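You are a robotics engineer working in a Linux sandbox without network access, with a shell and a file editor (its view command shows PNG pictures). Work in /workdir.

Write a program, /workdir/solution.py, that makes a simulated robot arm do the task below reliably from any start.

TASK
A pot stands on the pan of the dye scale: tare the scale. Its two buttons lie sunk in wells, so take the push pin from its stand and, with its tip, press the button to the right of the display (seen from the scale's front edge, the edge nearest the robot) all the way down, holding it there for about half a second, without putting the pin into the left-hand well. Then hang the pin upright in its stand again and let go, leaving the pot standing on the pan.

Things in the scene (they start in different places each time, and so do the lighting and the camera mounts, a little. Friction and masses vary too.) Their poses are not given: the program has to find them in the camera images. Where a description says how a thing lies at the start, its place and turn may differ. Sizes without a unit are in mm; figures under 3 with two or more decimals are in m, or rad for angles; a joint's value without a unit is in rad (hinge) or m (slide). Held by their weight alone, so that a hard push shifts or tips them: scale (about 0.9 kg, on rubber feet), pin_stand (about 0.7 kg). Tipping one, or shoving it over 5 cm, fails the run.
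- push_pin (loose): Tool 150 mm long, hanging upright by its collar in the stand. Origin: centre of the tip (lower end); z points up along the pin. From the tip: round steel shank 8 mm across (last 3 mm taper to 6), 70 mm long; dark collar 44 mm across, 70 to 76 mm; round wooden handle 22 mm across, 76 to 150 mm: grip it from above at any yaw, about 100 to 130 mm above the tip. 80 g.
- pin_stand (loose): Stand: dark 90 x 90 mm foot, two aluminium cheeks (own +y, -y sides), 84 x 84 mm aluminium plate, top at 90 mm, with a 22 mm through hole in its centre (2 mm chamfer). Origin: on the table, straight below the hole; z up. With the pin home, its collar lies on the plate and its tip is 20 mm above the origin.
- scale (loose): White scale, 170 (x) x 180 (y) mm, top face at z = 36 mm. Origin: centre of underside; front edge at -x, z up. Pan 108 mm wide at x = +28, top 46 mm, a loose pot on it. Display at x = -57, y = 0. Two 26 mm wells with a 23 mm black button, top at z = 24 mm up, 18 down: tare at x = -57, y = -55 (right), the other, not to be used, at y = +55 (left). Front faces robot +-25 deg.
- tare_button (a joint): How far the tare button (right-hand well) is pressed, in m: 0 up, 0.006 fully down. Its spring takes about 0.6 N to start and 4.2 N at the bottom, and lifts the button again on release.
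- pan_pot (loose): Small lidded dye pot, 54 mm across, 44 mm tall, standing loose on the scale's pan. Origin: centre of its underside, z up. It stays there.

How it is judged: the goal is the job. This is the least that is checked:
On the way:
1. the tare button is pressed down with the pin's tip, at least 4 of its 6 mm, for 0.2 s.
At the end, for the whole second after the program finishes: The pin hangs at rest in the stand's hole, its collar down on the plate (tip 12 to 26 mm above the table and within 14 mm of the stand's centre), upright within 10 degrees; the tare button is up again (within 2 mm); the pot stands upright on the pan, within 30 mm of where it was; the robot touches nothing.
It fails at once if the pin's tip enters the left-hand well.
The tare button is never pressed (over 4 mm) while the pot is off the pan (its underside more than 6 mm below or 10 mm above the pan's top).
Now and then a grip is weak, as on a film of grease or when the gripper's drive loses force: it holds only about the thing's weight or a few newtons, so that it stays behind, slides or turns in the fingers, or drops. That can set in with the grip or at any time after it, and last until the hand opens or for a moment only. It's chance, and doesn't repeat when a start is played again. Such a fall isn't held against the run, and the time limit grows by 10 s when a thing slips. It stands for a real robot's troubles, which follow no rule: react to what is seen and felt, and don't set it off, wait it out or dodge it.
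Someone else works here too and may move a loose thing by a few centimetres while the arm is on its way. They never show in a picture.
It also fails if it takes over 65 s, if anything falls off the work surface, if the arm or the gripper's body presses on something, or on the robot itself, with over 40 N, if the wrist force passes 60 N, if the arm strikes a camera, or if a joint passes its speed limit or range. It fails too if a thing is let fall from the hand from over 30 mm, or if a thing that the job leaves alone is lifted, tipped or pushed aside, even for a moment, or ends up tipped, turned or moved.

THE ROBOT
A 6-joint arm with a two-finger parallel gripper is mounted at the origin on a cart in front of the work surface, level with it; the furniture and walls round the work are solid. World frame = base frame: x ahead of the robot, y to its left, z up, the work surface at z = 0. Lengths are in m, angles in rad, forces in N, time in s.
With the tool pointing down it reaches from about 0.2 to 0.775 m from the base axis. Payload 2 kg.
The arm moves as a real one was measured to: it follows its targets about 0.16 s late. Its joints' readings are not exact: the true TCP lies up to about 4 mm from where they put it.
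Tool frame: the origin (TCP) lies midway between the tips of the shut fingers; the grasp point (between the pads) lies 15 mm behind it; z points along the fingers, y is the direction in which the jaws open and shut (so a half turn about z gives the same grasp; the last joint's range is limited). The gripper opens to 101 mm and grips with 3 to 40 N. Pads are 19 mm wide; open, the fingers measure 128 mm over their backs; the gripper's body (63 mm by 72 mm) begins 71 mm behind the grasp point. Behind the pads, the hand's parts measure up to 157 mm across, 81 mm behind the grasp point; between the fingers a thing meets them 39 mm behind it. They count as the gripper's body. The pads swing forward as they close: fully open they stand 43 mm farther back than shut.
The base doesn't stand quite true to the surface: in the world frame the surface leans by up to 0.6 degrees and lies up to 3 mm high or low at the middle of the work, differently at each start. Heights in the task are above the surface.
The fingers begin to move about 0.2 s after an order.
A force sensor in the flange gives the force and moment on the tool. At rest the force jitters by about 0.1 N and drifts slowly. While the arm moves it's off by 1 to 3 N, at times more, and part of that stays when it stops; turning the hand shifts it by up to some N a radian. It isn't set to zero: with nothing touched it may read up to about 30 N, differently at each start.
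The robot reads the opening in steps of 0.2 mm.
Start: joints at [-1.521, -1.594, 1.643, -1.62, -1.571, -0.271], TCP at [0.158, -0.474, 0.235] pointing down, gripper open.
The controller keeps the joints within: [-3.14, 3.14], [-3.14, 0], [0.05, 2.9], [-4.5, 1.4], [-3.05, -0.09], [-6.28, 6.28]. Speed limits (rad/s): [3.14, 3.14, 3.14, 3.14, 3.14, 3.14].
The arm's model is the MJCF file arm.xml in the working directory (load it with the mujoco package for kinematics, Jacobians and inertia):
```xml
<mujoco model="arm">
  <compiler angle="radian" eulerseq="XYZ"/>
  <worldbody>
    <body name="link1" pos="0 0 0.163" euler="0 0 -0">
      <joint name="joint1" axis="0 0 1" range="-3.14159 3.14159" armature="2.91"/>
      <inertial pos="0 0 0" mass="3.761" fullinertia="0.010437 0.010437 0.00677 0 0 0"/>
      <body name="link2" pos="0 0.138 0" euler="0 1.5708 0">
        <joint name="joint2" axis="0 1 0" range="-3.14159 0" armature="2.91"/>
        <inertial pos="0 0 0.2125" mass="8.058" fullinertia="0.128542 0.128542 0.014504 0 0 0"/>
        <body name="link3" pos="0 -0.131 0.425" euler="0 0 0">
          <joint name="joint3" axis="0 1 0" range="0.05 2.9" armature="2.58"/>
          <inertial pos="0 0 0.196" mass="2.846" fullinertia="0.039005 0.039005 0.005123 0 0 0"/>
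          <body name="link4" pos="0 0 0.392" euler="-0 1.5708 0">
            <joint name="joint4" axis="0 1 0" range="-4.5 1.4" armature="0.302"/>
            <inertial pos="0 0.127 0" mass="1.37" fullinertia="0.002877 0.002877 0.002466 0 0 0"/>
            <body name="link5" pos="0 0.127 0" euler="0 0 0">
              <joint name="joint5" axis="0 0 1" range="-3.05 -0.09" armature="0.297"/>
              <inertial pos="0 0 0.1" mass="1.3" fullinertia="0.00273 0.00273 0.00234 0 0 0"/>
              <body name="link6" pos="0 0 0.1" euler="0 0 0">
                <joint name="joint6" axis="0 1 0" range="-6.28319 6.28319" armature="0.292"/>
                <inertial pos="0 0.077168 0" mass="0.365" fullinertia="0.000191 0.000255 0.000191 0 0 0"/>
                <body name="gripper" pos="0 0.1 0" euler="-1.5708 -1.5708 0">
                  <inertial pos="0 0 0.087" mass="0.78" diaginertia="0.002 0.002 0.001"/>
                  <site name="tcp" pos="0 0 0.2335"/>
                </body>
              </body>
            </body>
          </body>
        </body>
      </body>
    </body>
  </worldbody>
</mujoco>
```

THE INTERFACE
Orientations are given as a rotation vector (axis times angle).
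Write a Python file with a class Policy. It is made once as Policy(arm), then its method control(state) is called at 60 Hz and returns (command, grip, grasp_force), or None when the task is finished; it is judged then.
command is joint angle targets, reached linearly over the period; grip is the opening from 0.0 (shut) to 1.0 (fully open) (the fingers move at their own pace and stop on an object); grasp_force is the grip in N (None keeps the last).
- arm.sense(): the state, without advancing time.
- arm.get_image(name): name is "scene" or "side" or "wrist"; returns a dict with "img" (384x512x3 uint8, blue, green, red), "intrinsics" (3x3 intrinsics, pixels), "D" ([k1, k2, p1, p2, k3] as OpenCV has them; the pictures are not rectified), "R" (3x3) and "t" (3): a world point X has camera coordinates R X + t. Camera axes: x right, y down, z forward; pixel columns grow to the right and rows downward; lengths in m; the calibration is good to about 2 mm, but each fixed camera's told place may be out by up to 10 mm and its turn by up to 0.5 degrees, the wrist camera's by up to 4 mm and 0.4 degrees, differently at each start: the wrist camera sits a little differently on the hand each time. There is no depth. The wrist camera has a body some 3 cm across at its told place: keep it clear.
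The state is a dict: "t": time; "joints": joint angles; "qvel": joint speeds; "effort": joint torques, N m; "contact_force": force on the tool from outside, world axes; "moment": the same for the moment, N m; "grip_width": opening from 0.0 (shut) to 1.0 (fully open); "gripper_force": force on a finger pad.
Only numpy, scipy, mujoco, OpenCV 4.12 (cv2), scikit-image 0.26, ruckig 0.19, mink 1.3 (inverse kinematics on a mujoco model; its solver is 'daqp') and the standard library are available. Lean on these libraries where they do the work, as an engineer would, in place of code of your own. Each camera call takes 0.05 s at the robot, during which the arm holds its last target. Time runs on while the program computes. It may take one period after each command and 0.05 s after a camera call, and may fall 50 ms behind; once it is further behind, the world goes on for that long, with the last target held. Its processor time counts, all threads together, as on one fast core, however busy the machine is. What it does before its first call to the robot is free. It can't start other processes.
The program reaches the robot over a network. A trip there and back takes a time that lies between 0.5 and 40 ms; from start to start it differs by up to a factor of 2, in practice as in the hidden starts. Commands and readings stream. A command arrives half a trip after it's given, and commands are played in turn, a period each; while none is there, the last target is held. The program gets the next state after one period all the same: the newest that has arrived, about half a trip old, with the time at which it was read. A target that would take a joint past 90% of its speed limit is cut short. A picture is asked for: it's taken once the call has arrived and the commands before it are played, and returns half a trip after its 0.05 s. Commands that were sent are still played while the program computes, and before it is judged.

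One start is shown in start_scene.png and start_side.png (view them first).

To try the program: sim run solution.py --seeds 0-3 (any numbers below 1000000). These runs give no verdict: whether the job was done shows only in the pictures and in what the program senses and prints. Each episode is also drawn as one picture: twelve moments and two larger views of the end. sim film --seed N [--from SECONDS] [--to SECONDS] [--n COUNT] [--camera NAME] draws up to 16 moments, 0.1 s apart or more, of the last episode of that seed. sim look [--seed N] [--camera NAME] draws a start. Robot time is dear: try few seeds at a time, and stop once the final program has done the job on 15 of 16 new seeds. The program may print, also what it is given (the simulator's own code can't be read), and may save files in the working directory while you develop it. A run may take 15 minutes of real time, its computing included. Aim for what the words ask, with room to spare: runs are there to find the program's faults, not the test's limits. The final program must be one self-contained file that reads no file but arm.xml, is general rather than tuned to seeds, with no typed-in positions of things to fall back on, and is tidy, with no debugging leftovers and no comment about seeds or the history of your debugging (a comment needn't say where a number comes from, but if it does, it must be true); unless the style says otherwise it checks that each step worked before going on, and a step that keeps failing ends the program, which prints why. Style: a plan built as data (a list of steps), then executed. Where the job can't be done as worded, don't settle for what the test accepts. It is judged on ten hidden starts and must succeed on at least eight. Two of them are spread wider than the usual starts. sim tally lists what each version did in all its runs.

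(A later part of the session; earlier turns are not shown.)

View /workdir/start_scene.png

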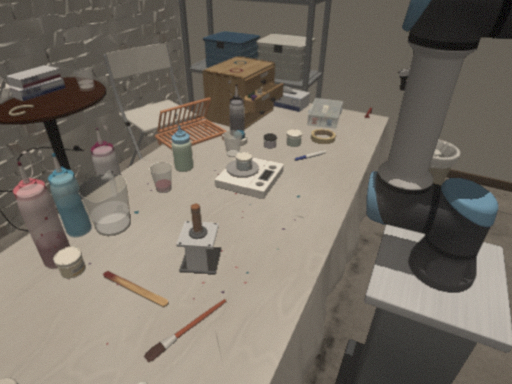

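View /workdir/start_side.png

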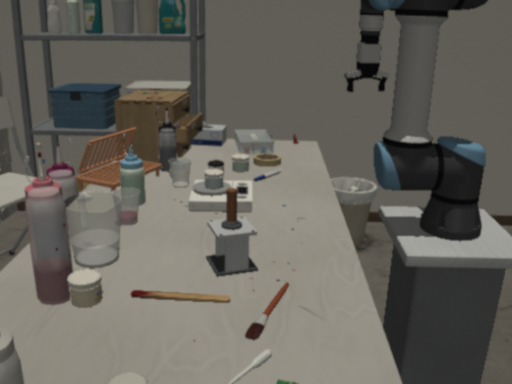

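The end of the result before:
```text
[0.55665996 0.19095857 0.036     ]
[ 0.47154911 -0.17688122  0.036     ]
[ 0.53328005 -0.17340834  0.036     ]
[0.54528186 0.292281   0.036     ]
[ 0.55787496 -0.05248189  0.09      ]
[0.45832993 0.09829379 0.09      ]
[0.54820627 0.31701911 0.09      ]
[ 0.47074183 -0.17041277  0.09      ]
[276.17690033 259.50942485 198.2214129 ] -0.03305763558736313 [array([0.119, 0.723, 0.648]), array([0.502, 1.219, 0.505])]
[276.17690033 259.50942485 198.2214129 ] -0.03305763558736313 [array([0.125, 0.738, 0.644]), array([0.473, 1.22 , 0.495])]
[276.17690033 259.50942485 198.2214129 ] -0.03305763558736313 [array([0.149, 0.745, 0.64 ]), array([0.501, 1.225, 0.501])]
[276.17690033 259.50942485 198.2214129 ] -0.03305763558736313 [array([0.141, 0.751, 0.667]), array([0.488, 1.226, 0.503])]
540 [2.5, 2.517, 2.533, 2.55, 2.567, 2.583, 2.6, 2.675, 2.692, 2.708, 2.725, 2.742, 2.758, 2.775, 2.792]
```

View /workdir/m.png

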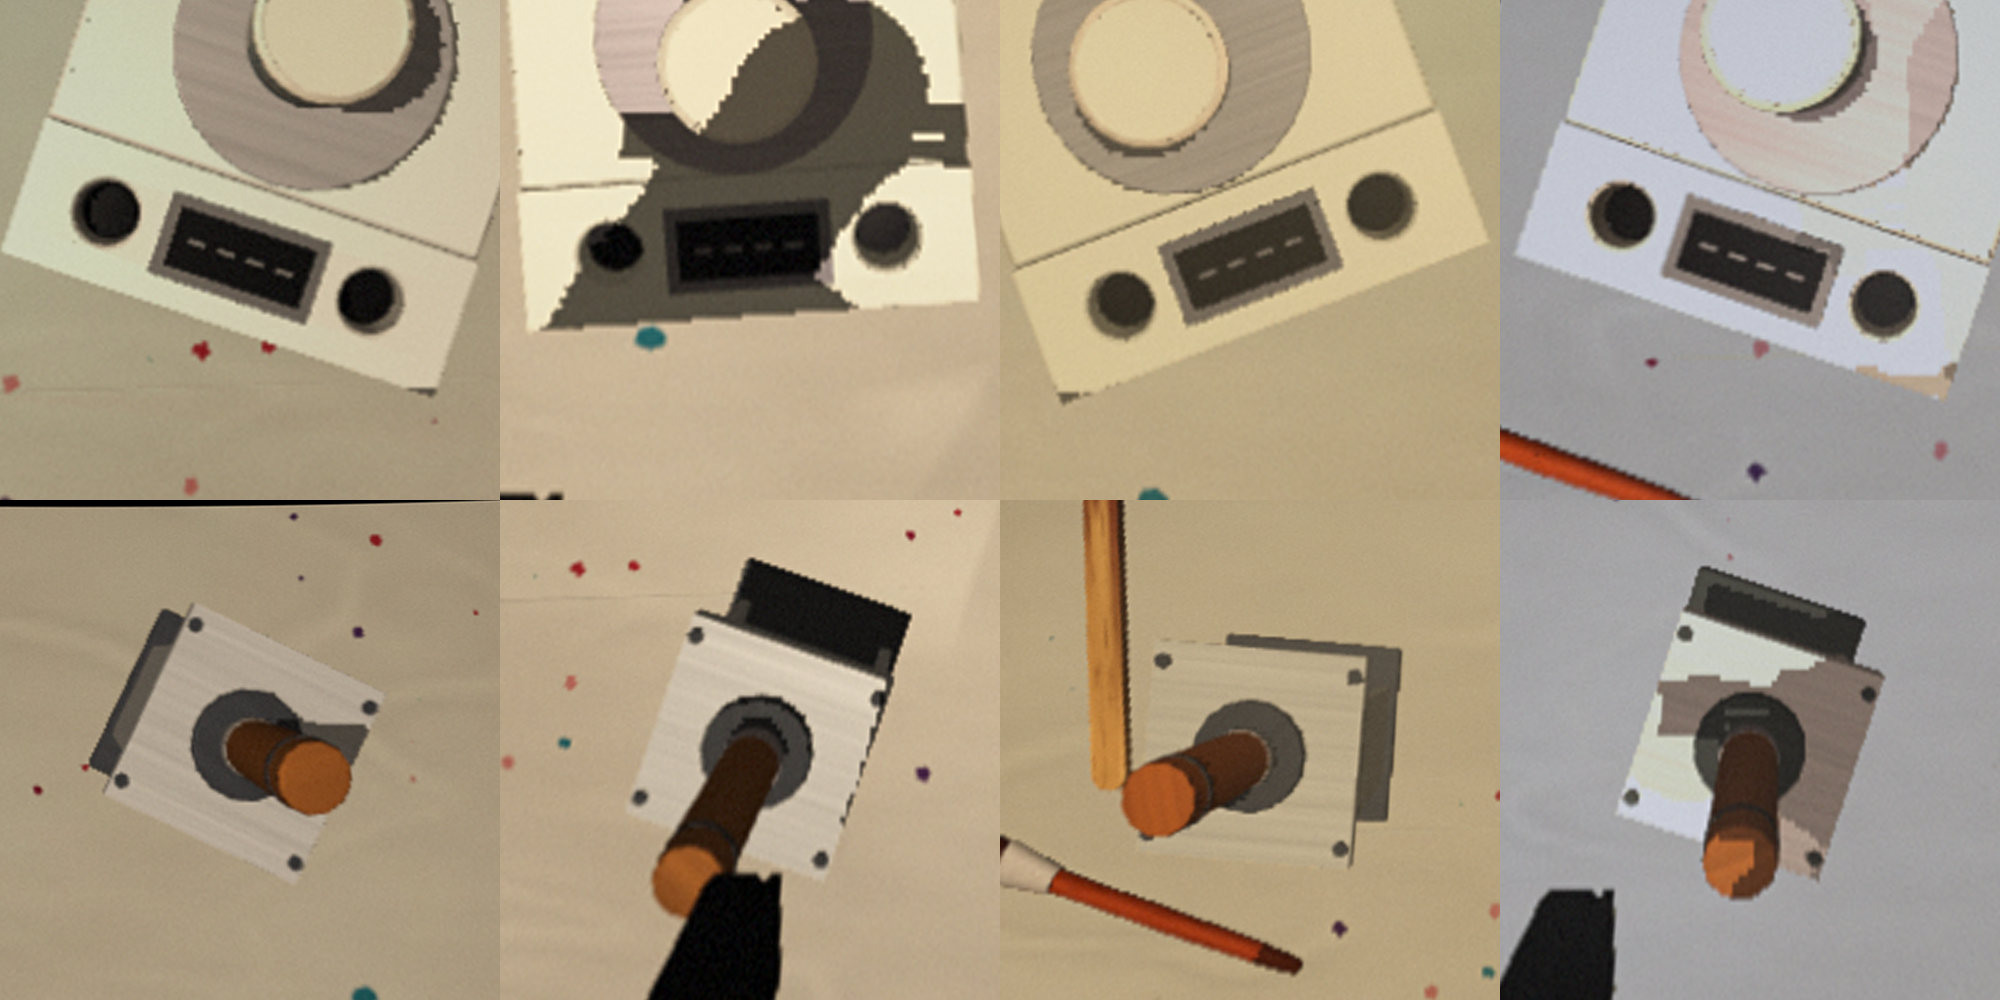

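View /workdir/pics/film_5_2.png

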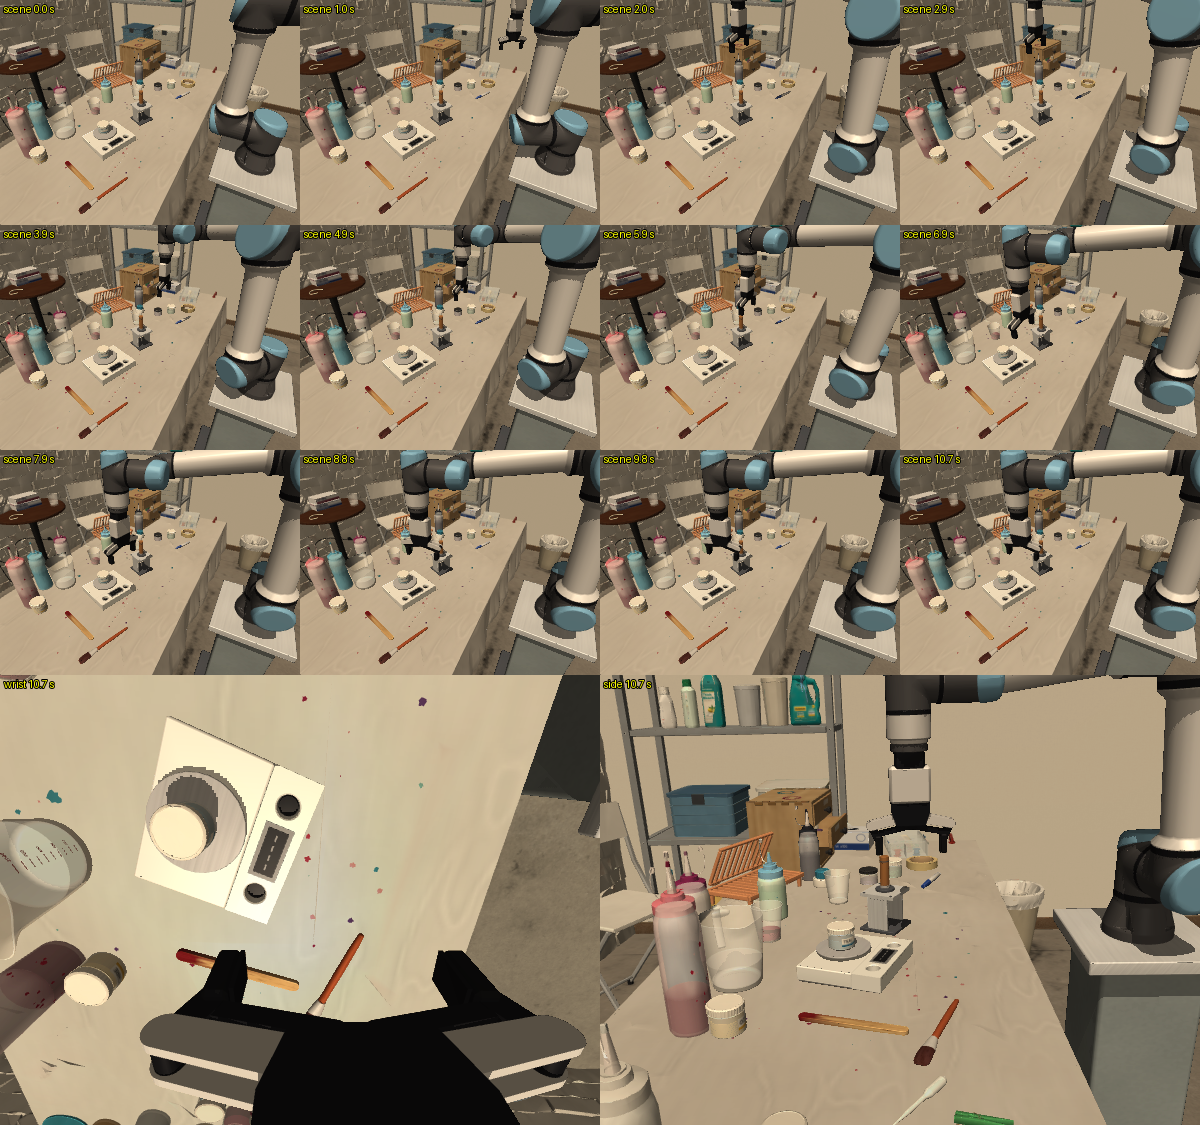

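```bash
cd /workdir; cat > vis.py <<'E'
import cv2
import numpy as np
from scipy.spatial.transform import Rotation

UP = np.array([0.0, 0.0, 1.0])

def unit(v):
    return v / (np.linalg.norm(v, axis=-1, keepdims=True) + 1e-12)

def rot_z(a):
    c, s = np.cos(a), np.sin(a)
    return np.array([[c, -s, 0], [s, c, 0], [0, 0, 1.0]])

class View:
    def __init__(self, shot, shift=np.zeros(3)):
        self.img = shot["img"].astype(np.float32)
        self.K, self.D, self.R = shot["intrinsics"], np.asarray(shot["D"], float), shot["R"]
        self.t = shot["t"] - shift
        self.eye = -self.R.T @ self.t

    def project(self, X):
        P = X @ self.R.T + self.t
        x = P[..., :2] / np.maximum(P[..., 2:], 1e-3)
        r2 = np.minimum((x * x).sum(-1, keepdims=True), 3.0)
        return x * (1 + self.D[0] * r2 + self.D[1] * r2 * r2) * np.diag(self.K)[:2] + self.K[:2, 2]

    def on_plane(self, pixels, z):
        x = cv2.undistortPoints(np.asarray(pixels, float).reshape(-1, 1, 2), self.K, self.D)[:, 0]
        rays = np.c_[x, np.ones(len(x))] @ self.R
        return self.eye + rays * (z - self.eye[2]) / rays[:, 2:]

    def sample(self, pixels, img=None):
        return cv2.remap(self.img if img is None else img, pixels.astype(np.float32), None, cv2.INTER_LINEAR, borderMode=cv2.BORDER_REPLICATE)

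    def inside(self, pixels):
        return ((pixels > 2) & (pixels < np.array(self.img.shape[1::-1]) - 3)).all(-1)

def circle(x, y, z, r, n, sign):
    a = np.arange(n) * 2 * np.pi / n
    out = np.c_[np.cos(a), np.sin(a), np.zeros(n)]
    return np.c_[[x, y, z] + r * out, np.cross(UP, out), np.full(n, sign)]

def rectangle(x, y, z, hx, hy, step, sign):
    c = np.array([[hx, -hy, 0], [hx, hy, 0], [-hx, hy, 0], [-hx, -hy, 0]]) + [x, y, z]
    return np.vstack([line(a, b, step, sign) for a, b in zip(c, np.roll(c, -1, 0))])

def line(a, b, step, sign):
    a, b = np.array(a), np.array(b)
    n = max(2, round(np.linalg.norm(b - a) / step))
    s = (np.arange(n)[:, None] + 0.5) / n
    return np.c_[a + s * (b - a), np.tile(unit(b - a), (n, 1)), np.full(n, sign)]

SCALE = np.vstack([
    circle(-0.057, -0.055, 0.036, 0.013, 20, 1), circle(-0.057, 0.055, 0.036, 0.013, 20, 1),
    rectangle(-0.057, 0, 0.0365, 0.017, 0.033, 0.006, 1),
    rectangle(0, 0, 0.036, 0.085, 0.090, 0.016, 0),
    circle(0.028, 0, 0.046, 0.054, 24, 0)])
PLATE = np.vstack([circle(x, y, 0.091, 0.0033, 8, 1) for x in (-0.034, 0.034) for y in (-0.038, 0.038)]
                  + [rectangle(0, 0, 0.090, 0.042, 0.042, 0.008, 0)])
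FULL = np.vstack([PLATE, circle(0, 0, 0.095, 0.022, 28, 1), circle(0, 0, 0.170, 0.011, 14, 0)])
EMPTY = np.vstack([PLATE, circle(0, 0, 0.090, 0.012, 20, 0)])

def placed(edges, R, p):
    return np.c_[edges[:, :3] @ R.T + p, edges[:, 3:6] @ R.T, edges[:, 6]]

def search(view, edges, centre, half, yaws, cell=0.002):
    pad = int(np.linalg.norm(edges[:, :2], axis=1).max() / cell) + 2
    nx, ny = (int(h / cell) for h in half)
    X, Y = np.meshgrid(centre[0] + cell * np.arange(-nx - pad, nx + pad + 1),
                       centre[1] + cell * np.arange(-ny - pad, ny + pad + 1), indexing="ij")
    grey = np.log(view.img.mean(2) + 8)
    levels = np.round(edges[:, 2] / 0.006).astype(int)
    fields = {}
    for level in set(levels):
        pix = view.project(np.dstack([X, Y, np.full_like(X, centre[2] + edges[levels == level, 2].mean())]))
        top = cv2.GaussianBlur(view.sample(pix, grey), (0, 0), 0.7)
        g = np.array(np.gradient(top))
        fields[level] = g * view.inside(pix) / (np.hypot(*g) + 0.04).astype(np.float32)
    cache = {}
    best = []
    for yaw in yaws:
        e = placed(edges, rot_z(yaw), 0)
        cells = np.round(e[:, :2] / cell).astype(int) + pad
        heading = np.round(np.arctan2(-e[:, 3], e[:, 4]) * 8 / np.pi).astype(int) % 16
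        total = np.zeros((2 * nx + 1, 2 * ny + 1), np.float32)
        for (i, j), h, level, sign in zip(cells, heading, levels, e[:, 6]):
            key = (level, h, sign)
            if key not in cache:
                gx, gy = fields[level]
                across = (gx * np.cos(h * np.pi / 8) + gy * np.sin(h * np.pi / 8)).astype(np.float32)
                along = np.abs(gy * np.cos(h * np.pi / 8) - gx * np.sin(h * np.pi / 8)).astype(np.float32)
                cache[key] = (across if sign else np.abs(across)) - 0.6 * along
            total += cache[key][i:i + 2 * nx + 1, j:j + 2 * ny + 1]
        i, j = np.unravel_index(total.argmax(), total.shape)
        best.append((total[i, j] / len(e), np.array([X[i + pad, 0], Y[0, j + pad], centre[2], yaw])))
    return sorted(best, key=lambda b: -b[0])

def find_edges(view, edges, reach):
    pix = view.project(edges[:, :3])
    t = unit(view.project(edges[:, :3] + 1e-4 * edges[:, 3:6]) - pix)
    normal = np.c_[-t[:, 1], t[:, 0]]
    s = np.arange(-reach - 1.5, reach + 1.51, 0.5)
    prof = sum(view.sample(pix[:, None] + s[:, None] * normal[:, None] + k * t[:, None]) for k in (-0.6, 0.6)) / 2
    step = prof[:, 4:] - prof[:, :-4]
    size = np.sqrt((step ** 2).mean(2))
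    size *= (edges[:, 6:] * step.mean(2)) >= 0
    contrast = (size / ((prof[:, 4:] + prof[:, :-4]).mean(2) / 2 + 20))[:, 1:-1]
    a, b, c = size[:, :-2], size[:, 1:-1], size[:, 2:]
    at = s[3:-3] + 0.25 * (a - c) / np.minimum(a - 2 * b + c, -1e-6)
    merit = ((b >= a) & (b > c) & (contrast > 0.07)) * np.minimum(contrast, 0.4) * np.exp(-(s[3:-3] / reach) ** 2)
    k = merit.argmax(1)
    rows = np.arange(len(k))
    found = (merit[rows, k] > 0) & view.inside(pix)
    return pix, normal, np.where(found, at[rows, k], 0), found

def fit(views, outline, guess, spread, reaches=(4, 3, 2, 1.5, 1.5)):
    x = np.array(guess, float)
    for reach in reaches:
        A, b, hits = [np.diag(1 / np.array(spread))], [(guess - x) / spread], []
        for view in views:
            edges, seen = outline(x, view)
            if not seen.any(): continue
            pix, normal, miss, found = find_edges(view, edges[seen], reach)
            J = np.stack([((view.project(outline(x + d, view)[0][seen, :3]) - pix) * normal).sum(1) / 1e-5 for d in 1e-5 * np.eye(len(x))], 1)
            A.append(J[found]); b.append(miss[found])
            hits.append((found & (np.abs(miss) < 0.8))[view.inside(pix)])
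        A, b = np.vstack(A), np.concatenate(b)
        dx = np.zeros(len(x))
        for _ in range(4):
            w = 1 / np.sqrt(1 + ((b - A @ dx) / (0.3 * reach)) ** 2) ** 2
            w[:len(x)] = 1
            dx = np.linalg.lstsq(A * w[:, None], b * w, rcond=None)[0]
        x += dx
    return x, np.concatenate(hits).mean()

def upright(edges):
    return lambda x, view: (placed(edges, rot_z(x[3]), x[:3]), np.ones(len(edges), bool))

def draw(view, edges, k=4, half=90):
    pix = view.project(edges[:, :3]); c = pix.mean(0)
    M = np.array([[k, 0, k * (half - c[0])], [0, k, k * (half - c[1])]])
    im = cv2.warpAffine(view.img, M, (2 * half * k, 2 * half * k), flags=cv2.INTER_CUBIC)
    im=(255*(im.clip(0,255)/255)**.7).astype('u1')
    _, _, miss, found = find_edges(view, edges, 1.5)
    for p, f in zip(pix, found & (abs(miss) < .8)):
        cv2.circle(im, tuple(np.round(M @ [*p, 1]).astype(int)), 1, (0, 255, 0) if f else (0, 0, 255), -1)
    return im
E
cat > t1.py <<'E'
from vis import *
import pickle,glob,time
np.set_printoptions(precision=4,suppress=True)
D=[pickle.load(open(f,'rb')) for f in sorted(glob.glob('d/p1_*'))]
o=[]
for d in D:
    v=View(d[0][0])
    for nm,E,yaws in (('scale',SCALE,np.radians(np.arange(-70,71,4))),('stand',FULL,np.radians(np.arange(0,180,6)))):
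        t=time.process_time(); b=search(v,E,(.52,0,0),(.25,.45),yaws); t1=time.process_time()
        x,s=fit([v],upright(E),b[0][1],np.array([.02,.02,.005,.2]))
        other=[q[0] for q in b if np.linalg.norm(q[1][:2]-x[:2])>.02]
        print(nm,round(t1-t,3),round(time.process_time()-t1,3),b[0],other[:1],x,s)
        best=None
        for im in d[0][1:5]:
            w=View(im)
            if not w.inside(w.project(placed(E,rot_z(x[3]),x[:3])[:,:3])).mean()>.85: continue
            b=search(w,E,x[:3],(.06,.06),x[3]+np.radians([-8,-4,0,4,8]))
            y,s=fit([w],upright(E),b[0][1],np.array([.02,.02,.005,.2])); print('    ',b[0][0],y,s)
            if best is None or s>best[0]: best=(s,w,y)
        o.append(draw(best[1],upright(E)(best[2],0)[0],*((2,120) if nm=='scale' else (4,60))))
    print('edge',v.on_plane([[20,258]],0))
cv2.imwrite('m.png',np.vstack([np.hstack(o[::2]),np.hstack(o[1::2])]))
E
OMP_NUM_THREADS=1 python t1.py
```

View /workdir/m.png

```text
scale 0.277 0.005 (np.float32(0.71521765), array([ 0.608 ,  0.178 ,  0.    , -0.3142])) [np.float32(0.2353893)] [ 0.6076  0.1781 -0.0015 -0.325 ] 0.9647887323943662
     0.6548709 [ 0.6082  0.1783  0.0022 -0.3225] 0.7950819672131147
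     0.6921723 [ 0.6096  0.1826  0.001  -0.3252] 0.7887323943661971
stand 0.213 0.004 (np.float32(0.5567601), array([ 0.56  , -0.052 ,  0.    ,  2.7227])) [] [ 0.5611 -0.0505  0.0016  2.7046] 0.8421052631578947
     0.51999956 [ 0.5604 -0.0496  0.0008  2.7061] 0.7280701754385965
     0.5644817 [ 0.5608 -0.0496  0.0019  2.6919] 0.7631578947368421
edge [[0.2549 0.5901 0.    ]]
scale 0.276 0.005 (np.float32(0.6273493), array([ 0.53  , -0.174 ,  0.    ,  0.0349])) [np.float32(0.23401703)] [ 0.5308 -0.1731 -0.0007  0.0696] 0.852112676056338
     0.6424569 [ 0.5299 -0.1722 -0.0009  0.0684] 0.8309859154929577
     0.71163714 [ 0.5307 -0.1733 -0.001   0.0678] 0.8169014084507042
stand 0.213 0.005 (np.float32(0.5697904), array([0.46  , 0.094 , 0.    , 2.8274])) [] [0.4603 0.0943 0.0005 2.8057] 0.8421052631578947
     0.5526649 [0.4604 0.0942 0.0015 2.8061] 0.7631578947368421
     0.57640094 [0.4604 0.0937 0.0003 2.7995] 0.7456140350877193
     0.6554522 [0.4607 0.0934 0.0013 2.8032] 0.8148148148148148
edge [[0.2549 0.5901 0.    ]]
scale 0.276 0.005 (np.float32(0.66656935), array([ 0.586, -0.154,  0.   ,  0.384])) [np.float32(0.23240718)] [ 0.5855 -0.155   0.0011  0.3644] 0.9154929577464789
     0.6392968 [ 0.5847 -0.1533  0.0034  0.3643] 0.8421052631578947
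     0.6912594 [ 0.5855 -0.1545  0.0017  0.3659] 0.849624060150376
stand 0.224 0.004 (np.float32(0.465232), array([0.546 , 0.316 , 0.    , 3.0369])) [] [ 0.5456  0.3165 -0.0002  3.0568] 0.7368421052631579
     0.4878072 [0.5472 0.3154 0.0018 3.057 ] 0.6666666666666666
     0.36968008 [0.5512 0.3148 0.0019 3.0604] 0.5701754385964912
edge [[0.2549 0.5901 0.    ]]
scale 0.271 0.005 (np.float32(0.69630945), array([ 0.594 ,  0.274 ,  0.    , -0.3142])) [np.float32(0.20967749)] [ 0.5936  0.2724 -0.0001 -0.3305] 0.9295774647887324
     0.60826623 [ 0.5955  0.2721  0.0029 -0.3315] 0.92
     0.67243636 [ 0.5952  0.2721  0.0014 -0.3283] 0.852112676056338
stand 0.22 0.005 (np.float32(0.5568022), array([ 0.474 , -0.172 ,  0.    ,  2.8274])) [] [ 0.4751 -0.1712  0.0016  2.8169] 0.8947368421052632
     0.5963817 [ 0.4746 -0.1705  0.0038  2.821 ] 0.8508771929824561
     0.5660671 [ 0.4756 -0.1704  0.0033  2.8238] 0.7543859649122807
edge [[0.2549 0.5901 0.    ]]
```

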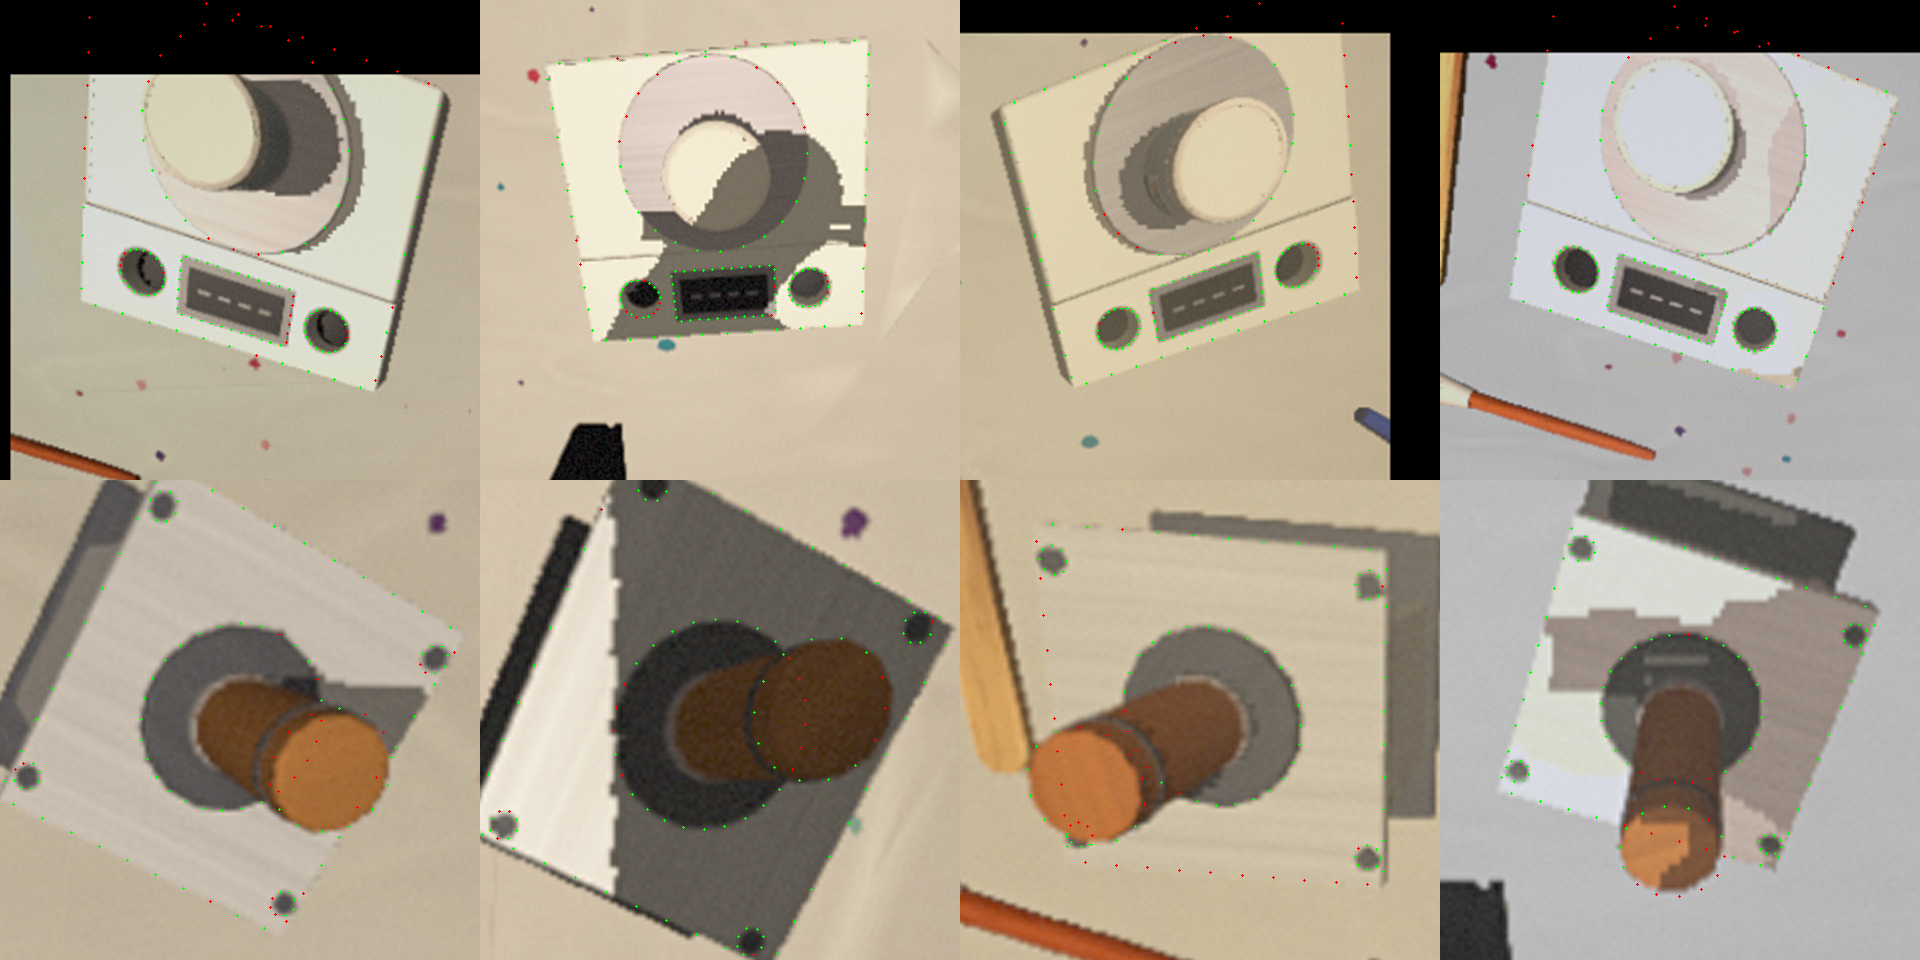

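```bash
cd /workdir; cat > p2_body.py <<'E'
import mujoco, mink, ruckig, pickle, time
np.set_printoptions(precision=4,suppress=True)
def down(yaw): return rot_z(yaw)@np.diag([1.,-1,-1])
class Policy:
    def __init__(s,arm):
        s.arm=arm; s.m=mujoco.MjModel.from_xml_path('arm.xml'); s.c=mink.Configuration(s.m)
        s.task=mink.FrameTask('tcp','site',1.,1.); s.g=s.run(); s.log=[]; s.ims=[]; s.grip=1.; s.tag=''
    def fk(s,q):
        s.c.update(q); T=s.c.get_transform_frame_to_world('tcp','site'); return T.translation().copy(),T.rotation().as_matrix()
    def ik(s,p,R,q):
        s.c.update(q); s.task.set_target(mink.SE3.from_rotation_and_translation(mink.SO3.from_matrix(R),np.array(p,float)))
        for i in range(30):
            v=mink.solve_ik(s.c,[s.task],1.,'daqp',damping=1e-6,limits=[]); v*=min(1,.3/(1e-9+np.abs(v).max())); s.c.integrate_inplace(v,1.)
            if np.abs(v).max()<1e-4:break
        return s.c.q
    def cmd(s): return s.q,s.grip,40.
    def wait(s,T):
        for i in range(int(T*60)): yield s.cmd()
    def go(s,p,R,T):
        p0,R0=s.fk(s.q); w=Rotation.from_matrix(R@R0.T).as_rotvec()
        for u in np.linspace(0,1,int(T*60)):
            u=10*u**3-15*u**4+6*u**5
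            s.q=s.ik(p0+(p-p0)*u,Rotation.from_rotvec(w*u).as_matrix()@R0,s.q); yield s.cmd()
        yield from s.wait(.3)
    def shot(s,tag,cam='wrist'):
        im=s.arm.get_image(cam); im['tag']=tag; im['cam']=cam; im['tcp']=s.fk(s.st['joints']); im['st']=s.st; s.ims.append(im); return View(im)
    def loc(s,E,x,tag):
        v=s.shot(tag); b=search(v,E,x[:3],(.06,.06),x[3]+np.radians(np.arange(-20,21,4)))
        y,sc=fit([v],upright(E),b[0][1],np.array([.02,.02,.005,.2])); print(tag,b[0][0],y,sc); return y
    def run(s):
        q=s.st['joints'].copy(); q1=s.ik((.58,0,.35),down(0),q)
        for u in np.linspace(0,1,132):
            s.q=q+(q1-q)*(10*u**3-15*u**4+6*u**5); yield s.cmd()
        yield from s.wait(.3)
        v=s.shot('survey'); sp=np.array([.02,.02,.005,.2])
        sc=fit([v],upright(SCALE),search(v,SCALE,(.52,0,0),(.25,.45),np.radians(np.arange(-70,71,4)))[0][1],sp)[0]
        st=fit([v],upright(FULL),search(v,FULL,(.52,0,0),(.25,.45),np.radians(np.arange(0,180,6)))[0][1],sp)[0]
        R=down(0)
        for yaw in (1.5,-1.5,0):
            yield from s.go(st[:3]+[0,0,.2],down(yaw),{1.5:1.6,-1.5:2.4,0:1.4}[yaw]); st=s.loc(FULL,st,'over')
        yield from s.go(st[:3]+[0,0,.12],R,.8); st2=s.loc(FULL,st,'around')
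        s.grip=0; yield from s.wait(1.2); s.shot('gripped'); print(s.st)
        yield from s.go(st[:3]+[0,0,.15],R,.6); s.shot('lift')
        yield from s.go(st[:3]+[0,0,.22],R,.7); s.shot('out'); s.shot('out','side'); s.shot('out','scene')
        w=lambda: sc[:3]+rot_z(sc[3])@[-.057,-.055,0]
        yield from s.go(w()+[-.03,0,.22],R,1.4); sc=s.loc(SCALE,sc,'scale')
        yield from s.go(w()+[0,0,.15],R,.8); s.loc(SCALE,sc,'hover')
        s.tag='press'; f0=s.st['contact_force'][2]; p=w()+[0,0,.15]
        while p[2]>.108:
            f=s.st['contact_force'][2]-f0
            if f>10: break
            p[2]-=(.015 if p[2]>.13 else .005)/60; s.q=s.ik(p,R,s.q); yield s.cmd()
        yield from s.wait(.6); s.shot('pressed'); s.tag=''
        yield from s.go(w()+[0,0,.22],R,.9)
        yield from s.go(st[:3]+[-.03,0,.22],R,1.4); s.loc(EMPTY,st,'empty')
        yield from s.go(st[:3]+[0,0,.21],R,.5); s.loc(EMPTY,st,'emptyhover')
        c=np.array([.38,(st[1]+sc[1])/2,0]); 
        if abs(st[1]-sc[1])<.3: c[1]=st[1]+np.sign(st[1]-sc[1])*.1
        Rt=Rotation.from_rotvec([0,.25,0]).as_matrix()@R
        yield from s.go(c+[0,0,.22],R,1); yield from s.go(c+[0,0,.103],Rt,1.2)
        s.dump(); s.grip=1; yield from s.wait(1.5)
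        for i in range(3):
            yield from s.go(c+[.05*i,0,.22],R,1); s.shot('fallen')
        s.shot('fallen','side'); s.shot('fallen','scene'); s.dump()
    def dump(s):
        s.name=getattr(s,'name',f'd/p2_{time.time_ns()}.pkl'); pickle.dump((s.ims,s.log),open(s.name,'wb'))
    def control(s,st):
        s.st=st; r=next(s.g,None); s.log.append((st,r,s.tag,s.fk(st['joints'])[0],s.fk(s.q)[0])); return r
E
cat vis.py p2_body.py > probe2.py; sim run probe2.py --seeds 5-7; python -c "
import pickle,glob,cv2,numpy as np
rows=[]
for f in sorted(glob.glob('d/p2_*')):
  a=[cv2.resize(i['img'][60:290,170:400],None,fx=1.25,fy=1.25) for i in pickle.load(open(f,'rb'))[0][3:] if i['cam']=='wrist']; a+=[a[0]*0]*14
  rows+=[np.hstack(a[:7]),np.hstack(a[7:14])]
cv2.imwrite('m.png',np.vstack(rows))"
```

View /workdir/m.png

```text
seed 5: ran (35.59 s, 0.57 s of it while the program computed)
  peaks (forces smoothed over 0.04 s; joint_speed as a share of its limit): {'wrist_N': 14.49, 'joint_speed': 0.74}
  printed:
    over 0.6352872 [0.5276 0.2788 0.0036 2.6907] 0.8421052631578947
    over 0.63234824 [0.5253 0.272  0.0043 2.6936] 0.8859649122807017
    over 0.63620037 [0.5295 0.2744 0.0036 2.684 ] 0.8771929824561403
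    around 0.5677254 [0.5291 0.2746 0.0034 2.6854] 0.7192982456140351
    {'t': 11.9833, 'joints': array([ 0.2514, -1.3165,  1.6194, -1.8746, -1.5708,  0.2515]), 'qvel': array([ 0.0003,  0.    , -0.0007,  0.0012,  0.0012, -0.0005]), 'effort': array([ -0.168 , -31.1064, -20.0089,  -2.1116,  -0.0211,   0.0106]), 'contact_force': array([-1.346 , -9.4356,  2.6727]), 'moment': array([-0.5825,  0.1198,  0.2528]), 'gripper_force': 35.29443050734699, 'grip_width': 0.20440476190476192}
    scale 0.5482006 [ 0.4939 -0.2426 -0.0019 -0.1696] 0.8661417322834646
    hover 0.54123163 [ 0.4939 -0.2427 -0.0017 -0.176 ] 0.8029197080291971
    empty 0.62173843 [0.5296 0.2745 0.0043 2.6862] 0.6847826086956522
    emptyhover 0.56323576 [0.5295 0.2744 0.0041 2.6841] 0.717391304347826
seed 6: ran (34.4 s, 0.56 s of it while the program computed)
  peaks (forces smoothed over 0.04 s; joint_speed as a share of its limit): {'wrist_N': 25.62, 'joint_speed': 0.74}
  printed:
    over 0.5708175 [ 0.5259 -0.1498  0.0077  2.9754] 0.8245614035087719
    over 0.5826161 [ 0.5239 -0.151   0.0083  2.9769] 0.7982456140350878
    over 0.6036655 [ 0.5252 -0.1514  0.0076  2.9732] 0.8596491228070176
    around 0.61513853 [ 0.5254 -0.1512  0.0083  2.9754] 0.7543859649122807
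    {'t': 11.925, 'joints': array([-0.5283, -1.4349,  1.7533, -1.89  , -1.5708, -0.5283]), 'qvel': array([-0.0001,  0.001 , -0.0001, -0.0024,  0.0003,  0.0006]), 'effort': array([ -0.1104, -25.7536, -20.0347,  -2.1073,   0.0345,  -0.0092]), 'contact_force': array([-8.402 ,  5.1064,  4.6292]), 'moment': array([ 0.1191,  0.3118, -0.3575]), 'gripper_force': 35.38205574383028, 'grip_width': 0.20440476190476192}
    scale 0.58569354 [ 0.5648  0.0523  0.0087 -0.0971] 0.8650793650793651
    hover 0.6289588 [ 0.5647  0.0522  0.0085 -0.1009] 0.7535211267605634
    empty 0.65481454 [ 0.5254 -0.1513  0.0086  2.9796] 0.7717391304347826
    emptyhover 0.50752306 [ 0.5252 -0.1515  0.0076  2.9757] 0.782608695652174
seed 7: ran (34.87 s, 0.53 s of it while the program computed)
  peaks (forces smoothed over 0.04 s; joint_speed as a share of its limit): {'wrist_N': 13.75, 'joint_speed': 0.74}
  printed:
    over 0.6072758 [0.5888 0.0821 0.0062 0.3271] 0.7982456140350878
    over 0.62515867 [0.5906 0.0818 0.0073 0.3307] 0.8157894736842105
    over 0.6513835 [0.5899 0.0829 0.0071 0.3291] 0.8421052631578947
    around 0.6454727 [0.5896 0.0831 0.0067 0.332 ] 0.7807017543859649
    {'t': 11.9333, 'joints': array([-0.0873, -1.3205,  1.6154, -1.8665, -1.5707, -0.0873]), 'qvel': array([-0.0017,  0.0015, -0.0009, -0.0017,  0.0009,  0.0001]), 'effort': array([ -0.2465, -31.2348, -20.1557,  -2.1004,  -0.0941,   0.0024]), 'contact_force': array([-1.4631, -3.0066,  4.0582]), 'moment': array([ 0.0333,  0.0602, -0.0114]), 'gripper_force': 35.51879181788536, 'grip_width': 0.20440476190476192}
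    scale 0.622051 [ 0.5336 -0.1376  0.0044 -0.2118] 0.8968253968253969
    hover 0.63120806 [ 0.5339 -0.1374  0.0045 -0.2115] 0.7883211678832117
    empty 0.7123394 [0.5899 0.0831 0.0077 0.331 ] 0.8152173913043478
    emptyhover 0.5839034 [0.5898 0.0828 0.0076 0.331 ] 0.8152173913043478
seed 5 drawn, picture: /workdir/pics/film_8_5.png
seed 6 drawn, picture: /workdir/pics/film_8_6.png
seed 7 drawn, picture: /workdir/pics/film_8_7.png
3 run
```

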